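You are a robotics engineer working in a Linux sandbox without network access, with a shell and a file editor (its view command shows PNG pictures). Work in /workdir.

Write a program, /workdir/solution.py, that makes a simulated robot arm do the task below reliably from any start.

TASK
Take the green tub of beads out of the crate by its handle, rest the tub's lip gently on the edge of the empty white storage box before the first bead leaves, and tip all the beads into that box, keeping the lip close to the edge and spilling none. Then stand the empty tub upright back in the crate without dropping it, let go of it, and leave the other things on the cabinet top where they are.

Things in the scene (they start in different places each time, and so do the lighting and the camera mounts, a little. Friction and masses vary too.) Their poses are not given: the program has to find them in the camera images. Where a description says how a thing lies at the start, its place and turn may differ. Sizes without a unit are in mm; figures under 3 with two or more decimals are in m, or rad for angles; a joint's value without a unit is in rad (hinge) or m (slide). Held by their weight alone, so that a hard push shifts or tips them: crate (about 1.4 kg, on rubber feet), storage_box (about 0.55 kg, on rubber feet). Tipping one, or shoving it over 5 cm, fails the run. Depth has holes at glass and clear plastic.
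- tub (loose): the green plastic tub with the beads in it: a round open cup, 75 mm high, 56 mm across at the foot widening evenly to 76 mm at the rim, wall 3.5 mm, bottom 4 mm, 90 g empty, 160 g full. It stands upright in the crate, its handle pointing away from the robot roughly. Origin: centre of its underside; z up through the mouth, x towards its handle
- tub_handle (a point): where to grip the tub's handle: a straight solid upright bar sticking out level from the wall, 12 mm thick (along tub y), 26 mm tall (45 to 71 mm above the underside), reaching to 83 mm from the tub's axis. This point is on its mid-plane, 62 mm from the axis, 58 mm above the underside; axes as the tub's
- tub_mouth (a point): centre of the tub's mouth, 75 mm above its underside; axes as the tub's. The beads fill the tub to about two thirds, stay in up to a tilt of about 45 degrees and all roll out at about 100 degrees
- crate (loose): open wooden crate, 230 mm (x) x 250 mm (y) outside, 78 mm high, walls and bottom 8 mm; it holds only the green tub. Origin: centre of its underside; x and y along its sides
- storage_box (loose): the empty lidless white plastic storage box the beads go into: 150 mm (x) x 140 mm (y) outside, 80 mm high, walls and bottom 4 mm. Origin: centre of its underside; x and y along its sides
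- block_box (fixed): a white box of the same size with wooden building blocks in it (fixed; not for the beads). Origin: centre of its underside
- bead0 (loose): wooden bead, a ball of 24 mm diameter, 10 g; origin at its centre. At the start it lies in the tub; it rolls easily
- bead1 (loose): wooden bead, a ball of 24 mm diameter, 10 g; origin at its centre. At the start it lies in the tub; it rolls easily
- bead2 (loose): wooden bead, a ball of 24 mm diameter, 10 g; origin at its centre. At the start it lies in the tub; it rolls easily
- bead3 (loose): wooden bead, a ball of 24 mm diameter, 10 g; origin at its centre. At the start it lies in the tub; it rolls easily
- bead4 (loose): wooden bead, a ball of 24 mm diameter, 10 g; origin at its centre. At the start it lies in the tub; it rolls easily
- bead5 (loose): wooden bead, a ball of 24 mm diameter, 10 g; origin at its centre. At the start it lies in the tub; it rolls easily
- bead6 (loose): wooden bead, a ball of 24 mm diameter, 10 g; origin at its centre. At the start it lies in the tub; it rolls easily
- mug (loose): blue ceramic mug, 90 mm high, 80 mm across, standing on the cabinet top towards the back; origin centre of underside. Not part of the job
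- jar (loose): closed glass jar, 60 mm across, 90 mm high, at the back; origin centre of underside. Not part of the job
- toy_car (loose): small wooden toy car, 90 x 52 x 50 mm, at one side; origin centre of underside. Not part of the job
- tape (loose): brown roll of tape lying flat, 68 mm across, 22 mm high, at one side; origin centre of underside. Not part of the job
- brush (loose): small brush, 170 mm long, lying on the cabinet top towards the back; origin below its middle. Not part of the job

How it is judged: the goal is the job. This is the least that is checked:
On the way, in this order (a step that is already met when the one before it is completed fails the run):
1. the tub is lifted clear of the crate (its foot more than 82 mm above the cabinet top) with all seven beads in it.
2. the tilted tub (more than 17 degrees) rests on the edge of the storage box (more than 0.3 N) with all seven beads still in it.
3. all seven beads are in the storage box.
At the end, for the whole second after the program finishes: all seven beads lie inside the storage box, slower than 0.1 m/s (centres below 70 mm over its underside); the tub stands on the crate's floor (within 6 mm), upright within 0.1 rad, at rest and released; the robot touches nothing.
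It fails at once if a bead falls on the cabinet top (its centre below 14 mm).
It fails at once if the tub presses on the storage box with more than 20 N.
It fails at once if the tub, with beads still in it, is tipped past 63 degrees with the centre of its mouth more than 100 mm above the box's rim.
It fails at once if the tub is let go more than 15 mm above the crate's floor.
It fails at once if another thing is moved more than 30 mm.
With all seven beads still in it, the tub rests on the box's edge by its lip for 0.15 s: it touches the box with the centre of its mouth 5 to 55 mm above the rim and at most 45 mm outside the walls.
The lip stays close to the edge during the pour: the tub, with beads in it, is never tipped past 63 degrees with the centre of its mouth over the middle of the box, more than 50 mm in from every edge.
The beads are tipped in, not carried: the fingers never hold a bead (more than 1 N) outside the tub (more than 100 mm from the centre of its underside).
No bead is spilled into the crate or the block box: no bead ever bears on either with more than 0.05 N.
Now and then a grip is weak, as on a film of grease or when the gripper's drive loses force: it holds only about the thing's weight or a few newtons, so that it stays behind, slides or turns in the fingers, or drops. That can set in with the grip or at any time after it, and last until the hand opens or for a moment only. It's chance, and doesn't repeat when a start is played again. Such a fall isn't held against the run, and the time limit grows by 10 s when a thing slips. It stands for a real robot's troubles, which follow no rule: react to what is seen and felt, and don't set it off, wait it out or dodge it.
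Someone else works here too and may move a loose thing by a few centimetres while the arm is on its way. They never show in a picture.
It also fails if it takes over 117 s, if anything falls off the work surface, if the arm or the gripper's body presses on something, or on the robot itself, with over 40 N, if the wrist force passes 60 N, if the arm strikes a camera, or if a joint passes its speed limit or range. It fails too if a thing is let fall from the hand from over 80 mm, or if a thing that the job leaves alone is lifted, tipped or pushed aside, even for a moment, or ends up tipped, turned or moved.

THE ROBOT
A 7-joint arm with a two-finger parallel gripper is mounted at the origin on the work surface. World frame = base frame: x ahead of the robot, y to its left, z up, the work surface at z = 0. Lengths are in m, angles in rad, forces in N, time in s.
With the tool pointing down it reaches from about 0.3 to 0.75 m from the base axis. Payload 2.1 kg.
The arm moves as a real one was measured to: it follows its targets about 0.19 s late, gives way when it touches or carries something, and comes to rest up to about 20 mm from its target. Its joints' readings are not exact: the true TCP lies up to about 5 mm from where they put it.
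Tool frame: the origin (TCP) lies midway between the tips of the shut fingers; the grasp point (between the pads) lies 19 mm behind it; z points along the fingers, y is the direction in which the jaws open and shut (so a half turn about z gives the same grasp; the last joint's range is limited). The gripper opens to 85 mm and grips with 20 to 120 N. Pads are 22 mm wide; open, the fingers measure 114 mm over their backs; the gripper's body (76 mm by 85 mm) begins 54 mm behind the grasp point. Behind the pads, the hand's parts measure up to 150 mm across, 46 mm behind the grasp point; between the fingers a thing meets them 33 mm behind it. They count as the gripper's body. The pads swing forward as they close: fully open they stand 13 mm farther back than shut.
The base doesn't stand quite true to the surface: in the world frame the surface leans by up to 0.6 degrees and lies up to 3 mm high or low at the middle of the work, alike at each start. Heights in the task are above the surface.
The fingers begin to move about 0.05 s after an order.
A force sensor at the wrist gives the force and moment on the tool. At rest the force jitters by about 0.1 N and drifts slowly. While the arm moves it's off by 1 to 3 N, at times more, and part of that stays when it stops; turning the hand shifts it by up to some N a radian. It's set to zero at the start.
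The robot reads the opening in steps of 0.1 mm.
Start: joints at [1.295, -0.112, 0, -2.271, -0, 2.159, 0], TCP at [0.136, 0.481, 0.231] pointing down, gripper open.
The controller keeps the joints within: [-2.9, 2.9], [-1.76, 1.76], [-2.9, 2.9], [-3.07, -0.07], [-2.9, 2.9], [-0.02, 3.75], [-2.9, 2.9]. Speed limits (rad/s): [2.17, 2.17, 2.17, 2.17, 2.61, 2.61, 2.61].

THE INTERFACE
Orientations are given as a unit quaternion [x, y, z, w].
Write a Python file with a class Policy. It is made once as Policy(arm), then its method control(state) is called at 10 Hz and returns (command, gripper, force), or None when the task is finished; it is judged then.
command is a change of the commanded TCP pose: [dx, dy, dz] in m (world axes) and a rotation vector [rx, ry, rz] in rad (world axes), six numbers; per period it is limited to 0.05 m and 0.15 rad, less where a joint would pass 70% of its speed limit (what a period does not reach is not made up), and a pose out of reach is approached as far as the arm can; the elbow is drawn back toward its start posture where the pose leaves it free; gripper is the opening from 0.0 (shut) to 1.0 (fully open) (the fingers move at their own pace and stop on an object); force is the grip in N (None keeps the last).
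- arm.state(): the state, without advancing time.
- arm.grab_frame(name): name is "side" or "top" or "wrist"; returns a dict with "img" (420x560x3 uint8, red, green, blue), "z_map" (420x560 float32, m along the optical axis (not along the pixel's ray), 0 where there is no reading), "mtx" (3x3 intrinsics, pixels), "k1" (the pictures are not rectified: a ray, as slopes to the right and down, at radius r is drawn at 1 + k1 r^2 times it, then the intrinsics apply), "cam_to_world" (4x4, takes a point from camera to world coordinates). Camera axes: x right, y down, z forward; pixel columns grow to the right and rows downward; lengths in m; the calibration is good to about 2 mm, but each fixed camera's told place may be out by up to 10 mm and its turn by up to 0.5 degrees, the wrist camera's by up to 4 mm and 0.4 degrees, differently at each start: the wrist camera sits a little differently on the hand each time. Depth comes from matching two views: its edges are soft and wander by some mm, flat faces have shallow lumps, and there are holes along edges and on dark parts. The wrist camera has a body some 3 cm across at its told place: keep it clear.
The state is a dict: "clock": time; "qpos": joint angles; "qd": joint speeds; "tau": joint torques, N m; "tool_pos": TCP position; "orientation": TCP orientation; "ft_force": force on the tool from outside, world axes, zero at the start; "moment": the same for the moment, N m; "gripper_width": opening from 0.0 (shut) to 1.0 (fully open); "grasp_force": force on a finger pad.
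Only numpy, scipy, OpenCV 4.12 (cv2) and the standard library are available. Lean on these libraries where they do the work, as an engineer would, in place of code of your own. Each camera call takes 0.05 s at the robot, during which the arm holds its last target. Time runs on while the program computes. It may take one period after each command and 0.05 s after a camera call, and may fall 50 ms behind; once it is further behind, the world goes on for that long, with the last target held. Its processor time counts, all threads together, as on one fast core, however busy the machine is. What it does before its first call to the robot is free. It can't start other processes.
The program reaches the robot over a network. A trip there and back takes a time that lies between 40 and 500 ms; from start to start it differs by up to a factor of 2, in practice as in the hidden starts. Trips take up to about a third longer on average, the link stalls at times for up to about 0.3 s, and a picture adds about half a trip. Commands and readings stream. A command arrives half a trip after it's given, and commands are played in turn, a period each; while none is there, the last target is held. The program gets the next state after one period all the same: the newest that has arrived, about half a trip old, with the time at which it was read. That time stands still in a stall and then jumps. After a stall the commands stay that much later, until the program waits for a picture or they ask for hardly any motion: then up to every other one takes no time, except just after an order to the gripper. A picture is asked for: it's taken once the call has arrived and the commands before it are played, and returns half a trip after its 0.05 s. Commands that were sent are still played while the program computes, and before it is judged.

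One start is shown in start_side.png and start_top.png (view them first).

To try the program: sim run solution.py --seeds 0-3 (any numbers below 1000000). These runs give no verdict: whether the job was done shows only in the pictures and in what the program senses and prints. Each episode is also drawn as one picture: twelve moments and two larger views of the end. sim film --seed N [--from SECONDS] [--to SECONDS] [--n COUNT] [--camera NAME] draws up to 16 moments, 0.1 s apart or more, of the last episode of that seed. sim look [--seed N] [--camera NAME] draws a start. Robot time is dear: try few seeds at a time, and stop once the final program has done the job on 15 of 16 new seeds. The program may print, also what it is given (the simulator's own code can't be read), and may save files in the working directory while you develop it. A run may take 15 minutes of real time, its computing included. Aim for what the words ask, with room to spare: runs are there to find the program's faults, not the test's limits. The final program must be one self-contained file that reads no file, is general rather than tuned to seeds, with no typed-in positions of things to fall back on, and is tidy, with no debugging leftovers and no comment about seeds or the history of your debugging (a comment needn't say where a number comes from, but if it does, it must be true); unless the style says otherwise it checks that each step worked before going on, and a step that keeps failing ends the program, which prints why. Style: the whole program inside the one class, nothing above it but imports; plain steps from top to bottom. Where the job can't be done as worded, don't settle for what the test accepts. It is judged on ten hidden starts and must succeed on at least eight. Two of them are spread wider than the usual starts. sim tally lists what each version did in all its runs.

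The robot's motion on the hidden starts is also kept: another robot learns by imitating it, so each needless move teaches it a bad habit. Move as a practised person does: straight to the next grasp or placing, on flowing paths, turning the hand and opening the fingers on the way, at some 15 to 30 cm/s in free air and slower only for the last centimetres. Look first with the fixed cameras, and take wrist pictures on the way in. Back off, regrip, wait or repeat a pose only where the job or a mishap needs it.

View /workdir/start_side.png

View /workdir/start_top.png

```bash
cd /workdir; ls -la; sim --help; sim run --help; sim look --help; sim film --help; nproc; python3 -c "import scipy, cv2, numpy; print(scipy.__version__, cv2.__version__, numpy.__version__)"; pip list 2>/dev/null
```

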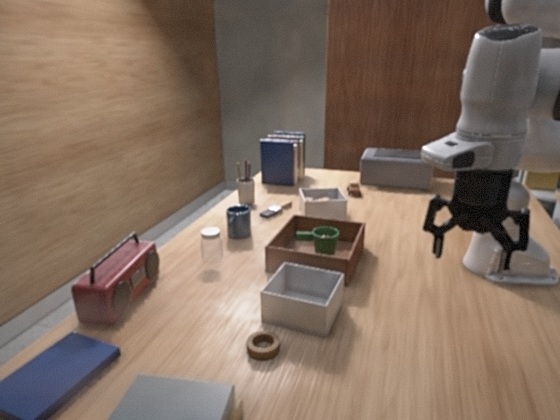

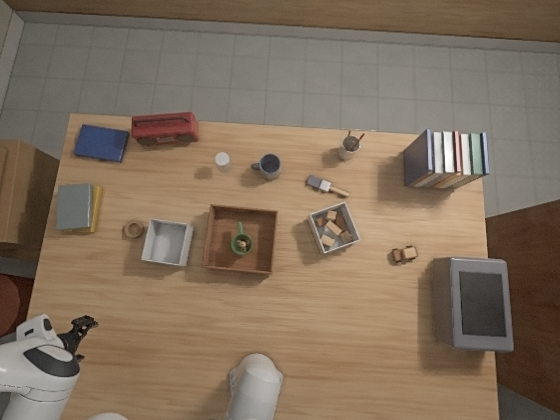

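```text
total 616
drwxr-xr-x  3 agent agent   4096 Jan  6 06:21 .
drwxr-xr-x 23 root  root    4096 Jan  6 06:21 ..
drwxr-xr-x  2 agent agent   4096 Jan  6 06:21 pics
-rw-r--r--  1 agent agent 322753 Jan  1  1970 start_side.png
-rw-r--r--  1 agent agent 291445 Jan  1  1970 start_top.png
usage: sim [-h] {run,look,film,tally} ...

positional arguments:
  {run,look,film,tally}

options:
  -h, --help            show this help message and exit
usage: sim run [-h] [--seeds SEEDS] [--film] program

positional arguments:
  program

options:
  -h, --help     show this help message and exit
  --seeds SEEDS
  --film
usage: sim look [-h] [--seed SEED] [--camera CAMERA]

options:
  -h, --help       show this help message and exit
  --seed SEED
  --camera CAMERA
usage: sim film [-h] [--seed SEED] [--from START] [--to STOP] [--n N]
                [--camera CAMERA]

options:
  -h, --help       show this help message and exit
  --seed SEED
  --from START
  --to STOP
  --n N
  --camera CAMERA
4
1.16.1 4.12.0 2.3.5
```

```bash
cd /workdir; mkdir -p data; cat > cap.py <<'E'
import numpy as np, pickle, time, os
class Policy:
    def __init__(s, arm):
        s.arm=arm
    def control(s, st):
        d={'st':st}
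        for n in ['top','side','wrist']:
            d[n]=s.arm.grab_frame(n)
            print(n, s.arm.state()['clock'])
        k=len(os.listdir('data'))
        pickle.dump(d,open('data/c%d_%d.pkl'%(k,int(abs(d['top']['cam_to_world'][0,3])*1e5)),'wb'))
        np.set_printoptions(precision=4,suppress=True)
        print(st)
        for n in ['top','side','wrist']: print(n,d[n]['mtx'],d[n]['k1'],d[n]['cam_to_world'],d[n].keys())
        return None
E
sim run cap.py --seeds 0-7 | head -120; ls data pics
```

```text
seed 0: ran (3.07 s)
  peaks (forces smoothed over 0.04 s; joint_speed as a share of its limit): {'wrist_N': 0.04, 'joint_speed': 0.0}
  printed:
    top 0.3917
    side 1.025
    wrist 1.55
    {'clock': 0.0, 'qpos': array([ 1.295 , -0.1077,  0.    , -2.2754, -0.    ,  2.1588,  0.    ]), 'qd': array([-0.0015, -0.0006, -0.0011,  0.0002,  0.0008,  0.0023,  0.0003]), 'tau': array([ -0.0125, -27.3365,  -0.0845,  23.411 ,   0.5753,   2.7378,
             0.042 ]), 'tool_pos': array([0.1355, 0.4787, 0.2273]), 'orientation': array([ 0.7976,  0.6032, -0.0035,  0.0027]), 'ft_force': array([0., 0., 0.]), 'moment': array([-0.0031, -0.002 , -0.0046]), 'grasp_force': 0.0, 'gripper_width': 0.999344262295082}
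    top [[313.4481   0.     273.9851]
     [  0.     313.4481 206.6599]
     [  0.       0.       1.    ]] -0.005641263085526332 [[-0.0101 -0.9807  0.1951  0.3675]
     [-0.9999  0.0115  0.0061 -0.0448]
     [-0.0082 -0.1951 -0.9808  1.1961]
     [ 0.      0.      0.      1.    ]] dict_keys(['img', 'z_map', 'mtx', 'k1', 'cam_to_world'])
    side [[409.3834   0.     283.4402]
     [  0.     409.3834 214.0404]
     [  0.       0.       1.    ]] 0.026374506497780312 [[-0.9492 -0.1288  0.287   0.2179]
     [-0.3143  0.3477 -0.8834  1.1119]
     [ 0.014  -0.9287 -0.3705  0.546 ]
     [ 0.      0.      0.      1.    ]] dict_keys(['img', 'z_map', 'mtx', 'k1', 'cam_to_world'])
    wrist [[367.0159   0.     286.0119]
     [  0.     367.0159 215.787 ]
     [  0.       0.       1.    ]] 0.016706807008429175 [[-0.9625  0.2596  0.0791  0.1045]
     [ 0.2714  0.92    0.2828  0.4082]
     [ 0.0006  0.2936 -0.9559  0.3716]
     [ 0.      0.      0.      1.    ]] dict_keys(['img', 'z_map', 'mtx', 'k1', 'cam_to_world'])
seed 1: ran (2.58 s)
  peaks (forces smoothed over 0.04 s; joint_speed as a share of its limit): {'wrist_N': 0.04, 'joint_speed': 0.0}
  printed:
    top 0.3167
    side 0.6833
    wrist 1.0833
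    {'clock': 0.0, 'qpos': array([ 1.295 , -0.1077, -0.    , -2.2754,  0.    ,  2.1588, -0.    ]), 'qd': array([-0.0013, -0.0001,  0.0015,  0.0014,  0.001 ,  0.0013,  0.0007]), 'tau': array([ -0.008 , -27.3035,  -0.0686,  23.4503,   0.6047,   2.7505,
             0.0415]), 'tool_pos': array([0.1355, 0.4787, 0.2273]), 'orientation': array([ 0.7976,  0.6032, -0.0035,  0.0027]), 'ft_force': array([0., 0., 0.]), 'moment': array([ 0.0046, -0.0104,  0.0031]), 'grasp_force': 0.0, 'gripper_width': 0.999344262295082}
    top [[313.4481   0.     273.9851]
     [  0.     313.4481 206.6599]
     [  0.       0.       1.    ]] -0.005641263085526332 [[-0.0418 -0.9784  0.2026  0.3441]
     [-0.9989  0.045   0.0115 -0.0332]
     [-0.0204 -0.2019 -0.9792  1.2146]
     [ 0.      0.      0.      1.    ]] dict_keys(['img', 'z_map', 'mtx', 'k1', 'cam_to_world'])
    side [[409.3834   0.     283.4402]
     [  0.     409.3834 214.0404]
     [  0.       0.       1.    ]] 0.026374506497780312 [[-0.9553 -0.0884  0.2823  0.2172]
     [-0.2947  0.365  -0.8831  1.126 ]
     [-0.025  -0.9268 -0.3747  0.5621]
     [ 0.      0.      0.      1.    ]] dict_keys(['img', 'z_map', 'mtx', 'k1', 'cam_to_world'])
    wrist [[367.0159   0.     286.0119]
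     [  0.     367.0159 215.787 ]
     [  0.       0.       1.    ]] 0.016706807008429175 [[-0.9625  0.2596  0.0791  0.1045]
     [ 0.2714  0.92    0.2828  0.4082]
     [ 0.0006  0.2936 -0.9559  0.3716]
     [ 0.      0.      0.      1.    ]] dict_keys(['img', 'z_map', 'mtx', 'k1', 'cam_to_world'])
seed 2: ran (2.32 s)
  peaks (forces smoothed over 0.04 s; joint_speed as a share of its limit): {'wrist_N': 0.04, 'joint_speed': 0.0}
  printed:
    top 0.275
    side 0.5917
    wrist 0.9167
    {'clock': 0.0, 'qpos': array([ 1.295 , -0.1077,  0.    , -2.2754, -0.    ,  2.1588,  0.    ]), 'qd': array([ 0.0007,  0.0004,  0.0008, -0.0008,  0.0008,  0.0006,  0.0003]), 'tau': array([ -0.0131, -27.3338,  -0.1179,  23.4106,   0.5843,   2.74  ,
             0.0063]), 'tool_pos': array([0.1355, 0.4787, 0.2273]), 'orientation': array([ 0.7976,  0.6032, -0.0035,  0.0027]), 'ft_force': array([0., 0., 0.]), 'moment': array([ 0.0011,  0.006 , -0.0033]), 'grasp_force': 0.0, 'gripper_width': 0.999344262295082}
    top [[313.4481   0.     273.9851]
     [  0.     313.4481 206.6599]
     [  0.       0.       1.    ]] -0.005641263085526332 [[ 0.0112 -0.9798  0.1998  0.3589]
     [-0.9998 -0.0145 -0.0149 -0.0188]
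     [ 0.0175 -0.1996 -0.9797  1.2262]
     [ 0.      0.      0.      1.    ]] dict_keys(['img', 'z_map', 'mtx', 'k1', 'cam_to_world'])
    side [[409.3834   0.     283.4402]
     [  0.     409.3834 214.0404]
     [  0.       0.       1.    ]] 0.026374506497780312 [[-0.9495 -0.1174  0.2909  0.2153]
     [-0.3136  0.3663 -0.8761  1.1314]
     [-0.0037 -0.9231 -0.3846  0.5851]
     [ 0.      0.      0.      1.    ]] dict_keys(['img', 'z_map', 'mtx', 'k1', 'cam_to_world'])
    wrist [[367.0159   0.     286.0119]
     [  0.     367.0159 215.787 ]
     [  0.       0.       1.    ]] 0.016706807008429175 [[-0.9625  0.2596  0.0791  0.1045]
     [ 0.2714  0.92    0.2828  0.4082]
     [ 0.0006  0.2936 -0.9559  0.3716]
     [ 0.      0.      0.      1.    ]] dict_keys(['img', 'z_map', 'mtx', 'k1', 'cam_to_world'])
seed 3: ran (2.83 s)
  peaks (forces smoothed over 0.04 s; joint_speed as a share of its limit): {'wrist_N': 0.04, 'joint_speed': 0.0}
  printed:
    top 0.3667
    side 0.825
    wrist 1.3667
    {'clock': 0.0, 'qpos': array([ 1.295 , -0.1077, -0.    , -2.2754,  0.    ,  2.1588,  0.    ]), 'qd': array([-0.    ,  0.0007, -0.0003, -0.0005,  0.0002, -0.0006,  0.0001]), 'tau': array([  0.0205, -27.3197,  -0.1007,  23.3804,   0.5835,   2.7592,
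             0.0484]), 'tool_pos': array([0.1355, 0.4787, 0.2273]), 'orientation': array([ 0.7976,  0.6032, -0.0035,  0.0027]), 'ft_force': array([0., 0., 0.]), 'moment': array([-0.003 , -0.0042, -0.0064]), 'grasp_force': 0.0, 'gripper_width': 0.999344262295082}
    top [[313.4481   0.     273.9851]
     [  0.     313.4481 206.6599]
     [  0.       0.       1.    ]] -0.005641263085526332 [[ 0.0233 -0.9853  0.169   0.3725]
     [-0.9996 -0.0206  0.0174 -0.0345]
     [-0.0137 -0.1694 -0.9855  1.2239]
     [ 0.      0.      0.      1.    ]] dict_keys(['img', 'z_map', 'mtx', 'k1', 'cam_to_world'])
    side [[409.3834   0.     283.4402]
     [  0.     409.3834 214.0404]
     [  0.       0.       1.    ]] 0.026374506497780312 [[-0.9521 -0.1085  0.2859  0.1973]
     [-0.3057  0.3252 -0.8948  1.1396]
     [ 0.0041 -0.9394 -0.3428  0.5488]
     [ 0.      0.      0.      1.    ]] dict_keys(['img', 'z_map', 'mtx', 'k1', 'cam_to_world'])
    wrist [[367.0159   0.     286.0119]
     [  0.     367.0159 215.787 ]
     [  0.       0.       1.    ]] 0.016706807008429175 [[-0.9625  0.2596  0.0791  0.1045]
     [ 0.2714  0.92    0.2828  0.4082]
     [ 0.0006  0.2936 -0.9559  0.3716]
     [ 0.      0.      0.      1.    ]] dict_keys(['img', 'z_map', 'mtx', 'k1', 'cam_to_world'])
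seed 4: ran (3.01 s)
  peaks (forces smoothed over 0.04 s; joint_speed as a share of its limit): {'wrist_N': 0.04, 'joint_speed': 0.0}
  printed:
    top 0.4083
    side 1.05
    wrist 1.5583
    {'clock': 0.0, 'qpos': array([ 1.295 , -0.1077,  0.    , -2.2754,  0.    ,  2.1588, -0.    ]), 'qd': array([-0.0005, -0.0007, -0.0006,  0.0005,  0.0007, -0.    ,  0.0001]), 'tau': array([ -0.0012, -27.3605,  -0.1128,  23.4166,   0.5684,   2.7835,
            -0.0017]), 'tool_pos': array([0.1355, 0.4787, 0.2273]), 'orientation': array([ 0.7976,  0.6032, -0.0035,  0.0027]), 'ft_force': array([0., 0., 0.]), 'moment': array([ 0.012 , -0.0086,  0.0129]), 'grasp_force': 0.0, 'gripper_width': 0.999344262295082}
    top [[313.4481   0.     273.9851]
     [  0.     313.4481 206.6599]
     [  0.       0.       1.    ]] -0.005641263085526332 [[ 0.0912 -0.9744  0.2055  0.3475]
     [-0.9958 -0.0875  0.0272 -0.0461]
     [-0.0085 -0.2071 -0.9783  1.2139]
     [ 0.      0.      0.      1.    ]] dict_keys(['img', 'z_map', 'mtx', 'k1', 'cam_to_world'])
    side [[409.3834   0.     283.4402]
     [  0.     409.3834 214.0404]
data:
c0_35886.pkl
c1_34412.pkl
c2_37248.pkl
c3_36751.pkl
c4_34749.pkl
c5_38309.pkl
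c6_35800.pkl
c7_34226.pkl

pics:
```

```bash
cd /workdir; cat > u.py <<'E'
import numpy as np, cv2, pickle, glob
np.set_printoptions(precision=4,suppress=True,linewidth=160)
def cloud(f):
    h,w=f['z_map'].shape
    uv=np.stack(np.meshgrid(np.arange(w),np.arange(h)),-1).reshape(-1,1,2).astype(np.float32)
    r=cv2.undistortPoints(uv,f['mtx'],np.array([f['k1'],0,0,0])).reshape(h,w,2)
    r=np.dstack([r,np.ones((h,w))])
    T=f['cam_to_world']
    return (r*f['z_map'][...,None])@T[:3,:3].T+T[:3,3]
E
cat > v1.py <<'E'
from u import *
rows=[]
for p in sorted(glob.glob('data/c*.pkl')):
    d=pickle.load(open(p,'rb')); f=d['top']; P=cloud(f)
    z=np.clip((P[...,2]+.01)/.11,0,1); z[f['z_map']==0]=0
    c=cv2.applyColorMap((z*255).astype(np.uint8),cv2.COLORMAP_TURBO)
    s=(slice(170,310),slice(100,420))
    rows.append(cv2.resize(np.hstack([f['img'][s][...,::-1],c[s]]),None,fx=2.5,fy=2.5,interpolation=cv2.INTER_NEAREST))
cv2.imwrite('pics/a.png',np.vstack(rows[:4]));cv2.imwrite('pics/b.png',np.vstack(rows[4:]))
rows=[]
for p in sorted(glob.glob('data/c*.pkl'))[:2]:
    d=pickle.load(open(p,'rb'));r=[]
    for n in ['side','wrist']:
        f=d[n]; P=cloud(f)
        z=np.clip((P[...,2]+.01)/.11,0,1); z[f['z_map']==0]=0
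        c=cv2.applyColorMap((z*255).astype(np.uint8),cv2.COLORMAP_TURBO)
        rows.append(np.hstack([f['img'][...,::-1],c]))
cv2.imwrite('pics/c.png',np.vstack(rows[:3]))
from scipy.spatial.transform import Rotation as R
T=np.eye(4);T[:3,:3]=R.from_quat(d['st']['orientation']).as_matrix();T[:3,3]=d['st']['tool_pos']
print(T,np.linalg.inv(T)@d['wrist']['cam_to_world'])
E
python3 v1.py
```

View /workdir/pics/a.png

View /workdir/pics/b.png

View /workdir/pics/c.png

```text
[[ 0.2723  0.9622 -0.0024  0.1355]
 [ 0.9622 -0.2723 -0.0086  0.4787]
 [-0.0089 -0.     -1.      0.2273]
 [ 0.      0.      0.      1.    ]] [[-0.001   0.9533  0.3021 -0.0776]
 [-1.     -0.0008 -0.0008 -0.0106]
 [-0.0006 -0.3021  0.9533 -0.1437]
 [ 0.      0.      0.      1.    ]]
```

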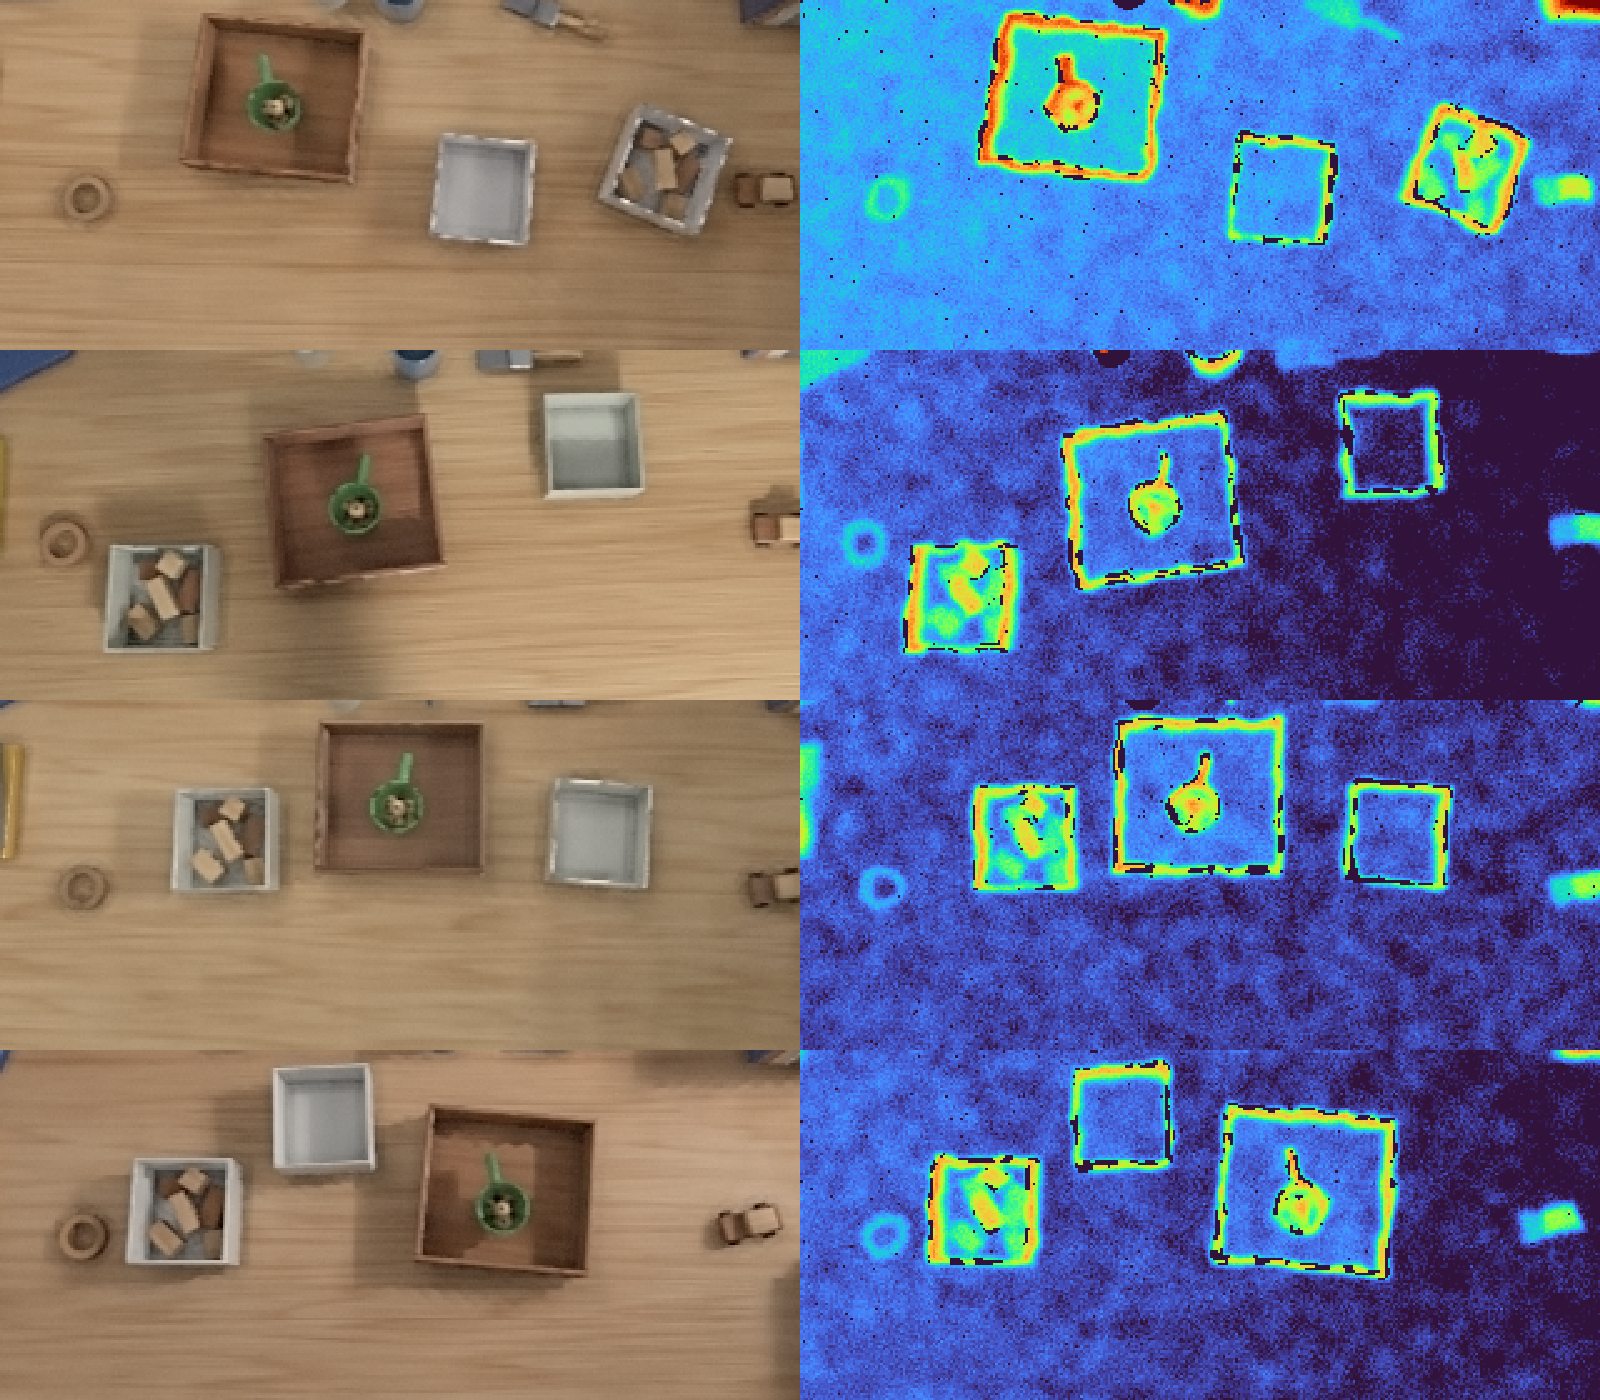

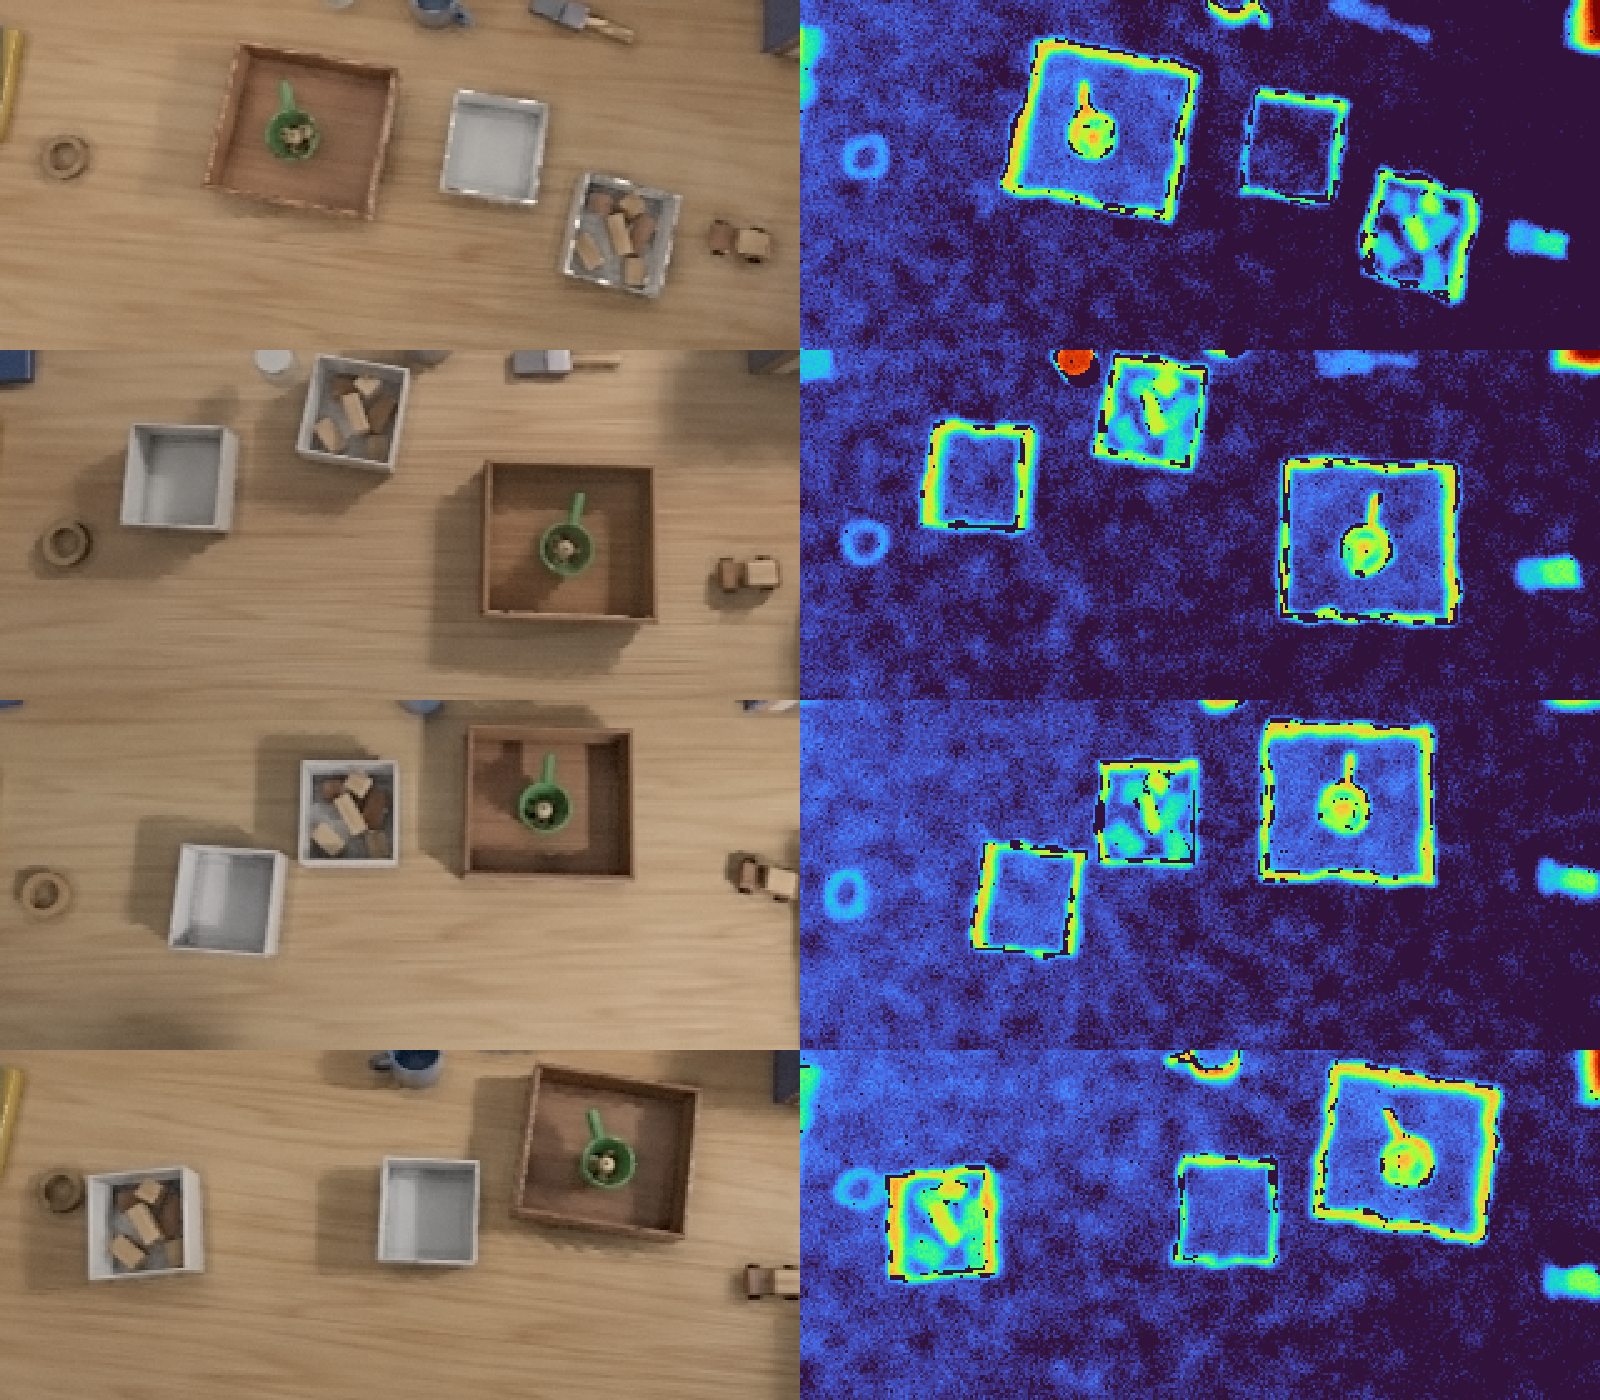

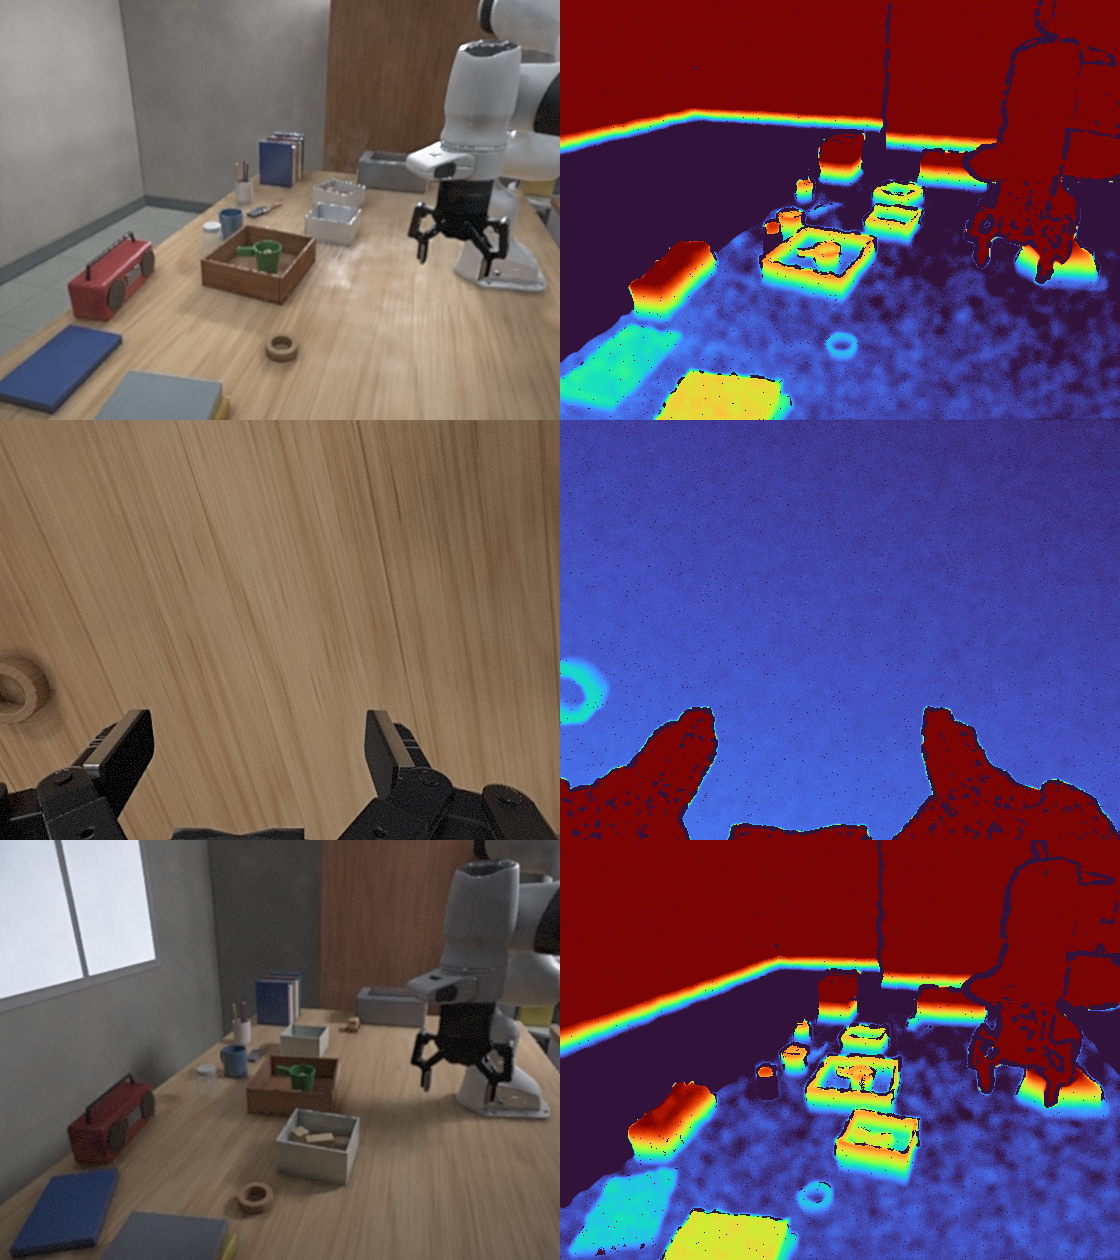

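```bash
cd /workdir; cat > v2.py <<'E'
from u import *
from scipy.spatial.transform import Rotation as R
import time
def fk(q):
    a=[0,0,0,.0825,-.0825,0,.088];d=[.333,0,.316,0,.384,0,0];al=np.array([0,-1,1,1,-1,1,1])*np.pi/2
    T=np.eye(4)
    for i in range(7):
        c,s,ca,sa=np.cos(q[i]),np.sin(q[i]),np.cos(al[i]),np.sin(al[i])
        T=T@np.array([[c,-s,0,a[i]],[s*ca,c*ca,-sa,-d[i]*sa],[s*sa,c*sa,ca,d[i]*ca],[0,0,0,1]])
    return T
for p in sorted(glob.glob('data/c*.pkl')):
    d=pickle.load(open(p,'rb'))
    T=np.eye(4);T[:3,:3]=R.from_quat(d['st']['orientation']).as_matrix();T[:3,3]=d['st']['tool_pos']
    if 'c0' in p: print(np.linalg.inv(fk(d['st']['qpos']))@T)
    f=d['top'];P=cloud(f);ok=f['z_map']>0
    m=ok&(P[...,0]>.2)&(P[...,0]<.8)&(abs(P[...,1])<.55)
    Q=P[m];k=abs(Q[:,2])<.03
    for t in (.015,.008,.006):
        A=np.c_[Q[:,:2]-[.5,0],np.ones(len(Q))];c=np.linalg.lstsq(A[k],Q[k,2],rcond=None)[0];k=abs(Q[:,2]-A@c)<t
    H=P[...,2]-((P[...,:2]-[.5,0])@c[:2]+c[2])
    hsv=cv2.cvtColor(f['img'],cv2.COLOR_RGB2HSV)
    g=m&(hsv[...,0]>40)&(hsv[...,0]<85)&(hsv[...,1]>70)&(H<.11)
    print(p,c,'tub',P[g].mean(0),g.sum(),np.median(hsv[g],0))
    Pw=cloud(d['wrist']);Q=Pw[(d['wrist']['z_map']>.3)&(Pw[...,2]<.012)];print('  wrist plane',np.linalg.lstsq(np.c_[Q[:,:2]-Q[:,:2].mean(0),np.ones(len(Q))],Q[:,2],rcond=None)[0])
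    if 'c0' in p:
        G=np.zeros((240,400),np.float32);ij=((P[ok][:,:2]-[-.1,-1])/.005).astype(int);k=(ij>=0).all(1)&(ij<[240,400]).all(1)
        np.maximum.at(G,tuple(ij[k].T),H[ok][k]);cv2.imwrite('pics/a.png',cv2.resize(cv2.applyColorMap((np.clip(G[::-1,::-1]/.25,0,1)*255).astype(np.uint8),cv2.COLORMAP_TURBO),None,fx=3,fy=3,interpolation=0))
E
python3 v2.py
```

View /workdir/pics/a.png

```text
[[ 1.      0.      0.     -0.    ]
 [-0.      1.     -0.     -0.    ]
 [ 0.      0.      1.      0.2804]
 [ 0.      0.      0.      1.    ]]
data/c0_35886.pkl [0.0074 0.0114 0.0097] tub [0.5875 0.224  0.0719] 101 [ 46. 104.  85.]
  wrist plane [ 0.0114  0.0155 -0.0012]
data/c1_34412.pkl [ 0.0006  0.0171 -0.0052] tub [0.5125 0.1103 0.0507] 141 [ 46. 103.  86.]
  wrist plane [0.0176 0.0125 0.0002]
data/c2_37248.pkl [ 0.0034  0.0043 -0.0019] tub [0.5752 0.0549 0.052 ] 94 [ 46. 101.  93.]
  wrist plane [0.0178 0.0155 0.0019]
data/c3_36751.pkl [ 0.0031  0.0112 -0.0027] tub [ 0.5095 -0.1329  0.0497] 77 [ 42. 107.  65.]
  wrist plane [0.02   0.0142 0.0031]
data/c4_34749.pkl [ 0.0033  0.012  -0.0092] tub [0.5241 0.2122 0.0536] 94 [ 46.  103.   86.5]
  wrist plane [ 0.0163  0.0165 -0.0023]
data/c5_38309.pkl [ 0.0047  0.0048 -0.0076] tub [ 0.4915 -0.2442  0.0512] 28 [ 43.5  75.5 115.5]
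  wrist plane [0.017  0.0158 0.0032]
data/c6_35800.pkl [ 0.0032  0.0095 -0.0057] tub [ 0.5769 -0.2016  0.0456] 158 [ 47.  109.5  68. ]
  wrist plane [ 0.0138  0.0146 -0.0004]
data/c7_34226.pkl [ 0.0121  0.0086 -0.0046] tub [ 0.6075 -0.2717  0.0495] 165 [ 49. 118.  73.]
  wrist plane [0.0145 0.0188 0.0012]
```

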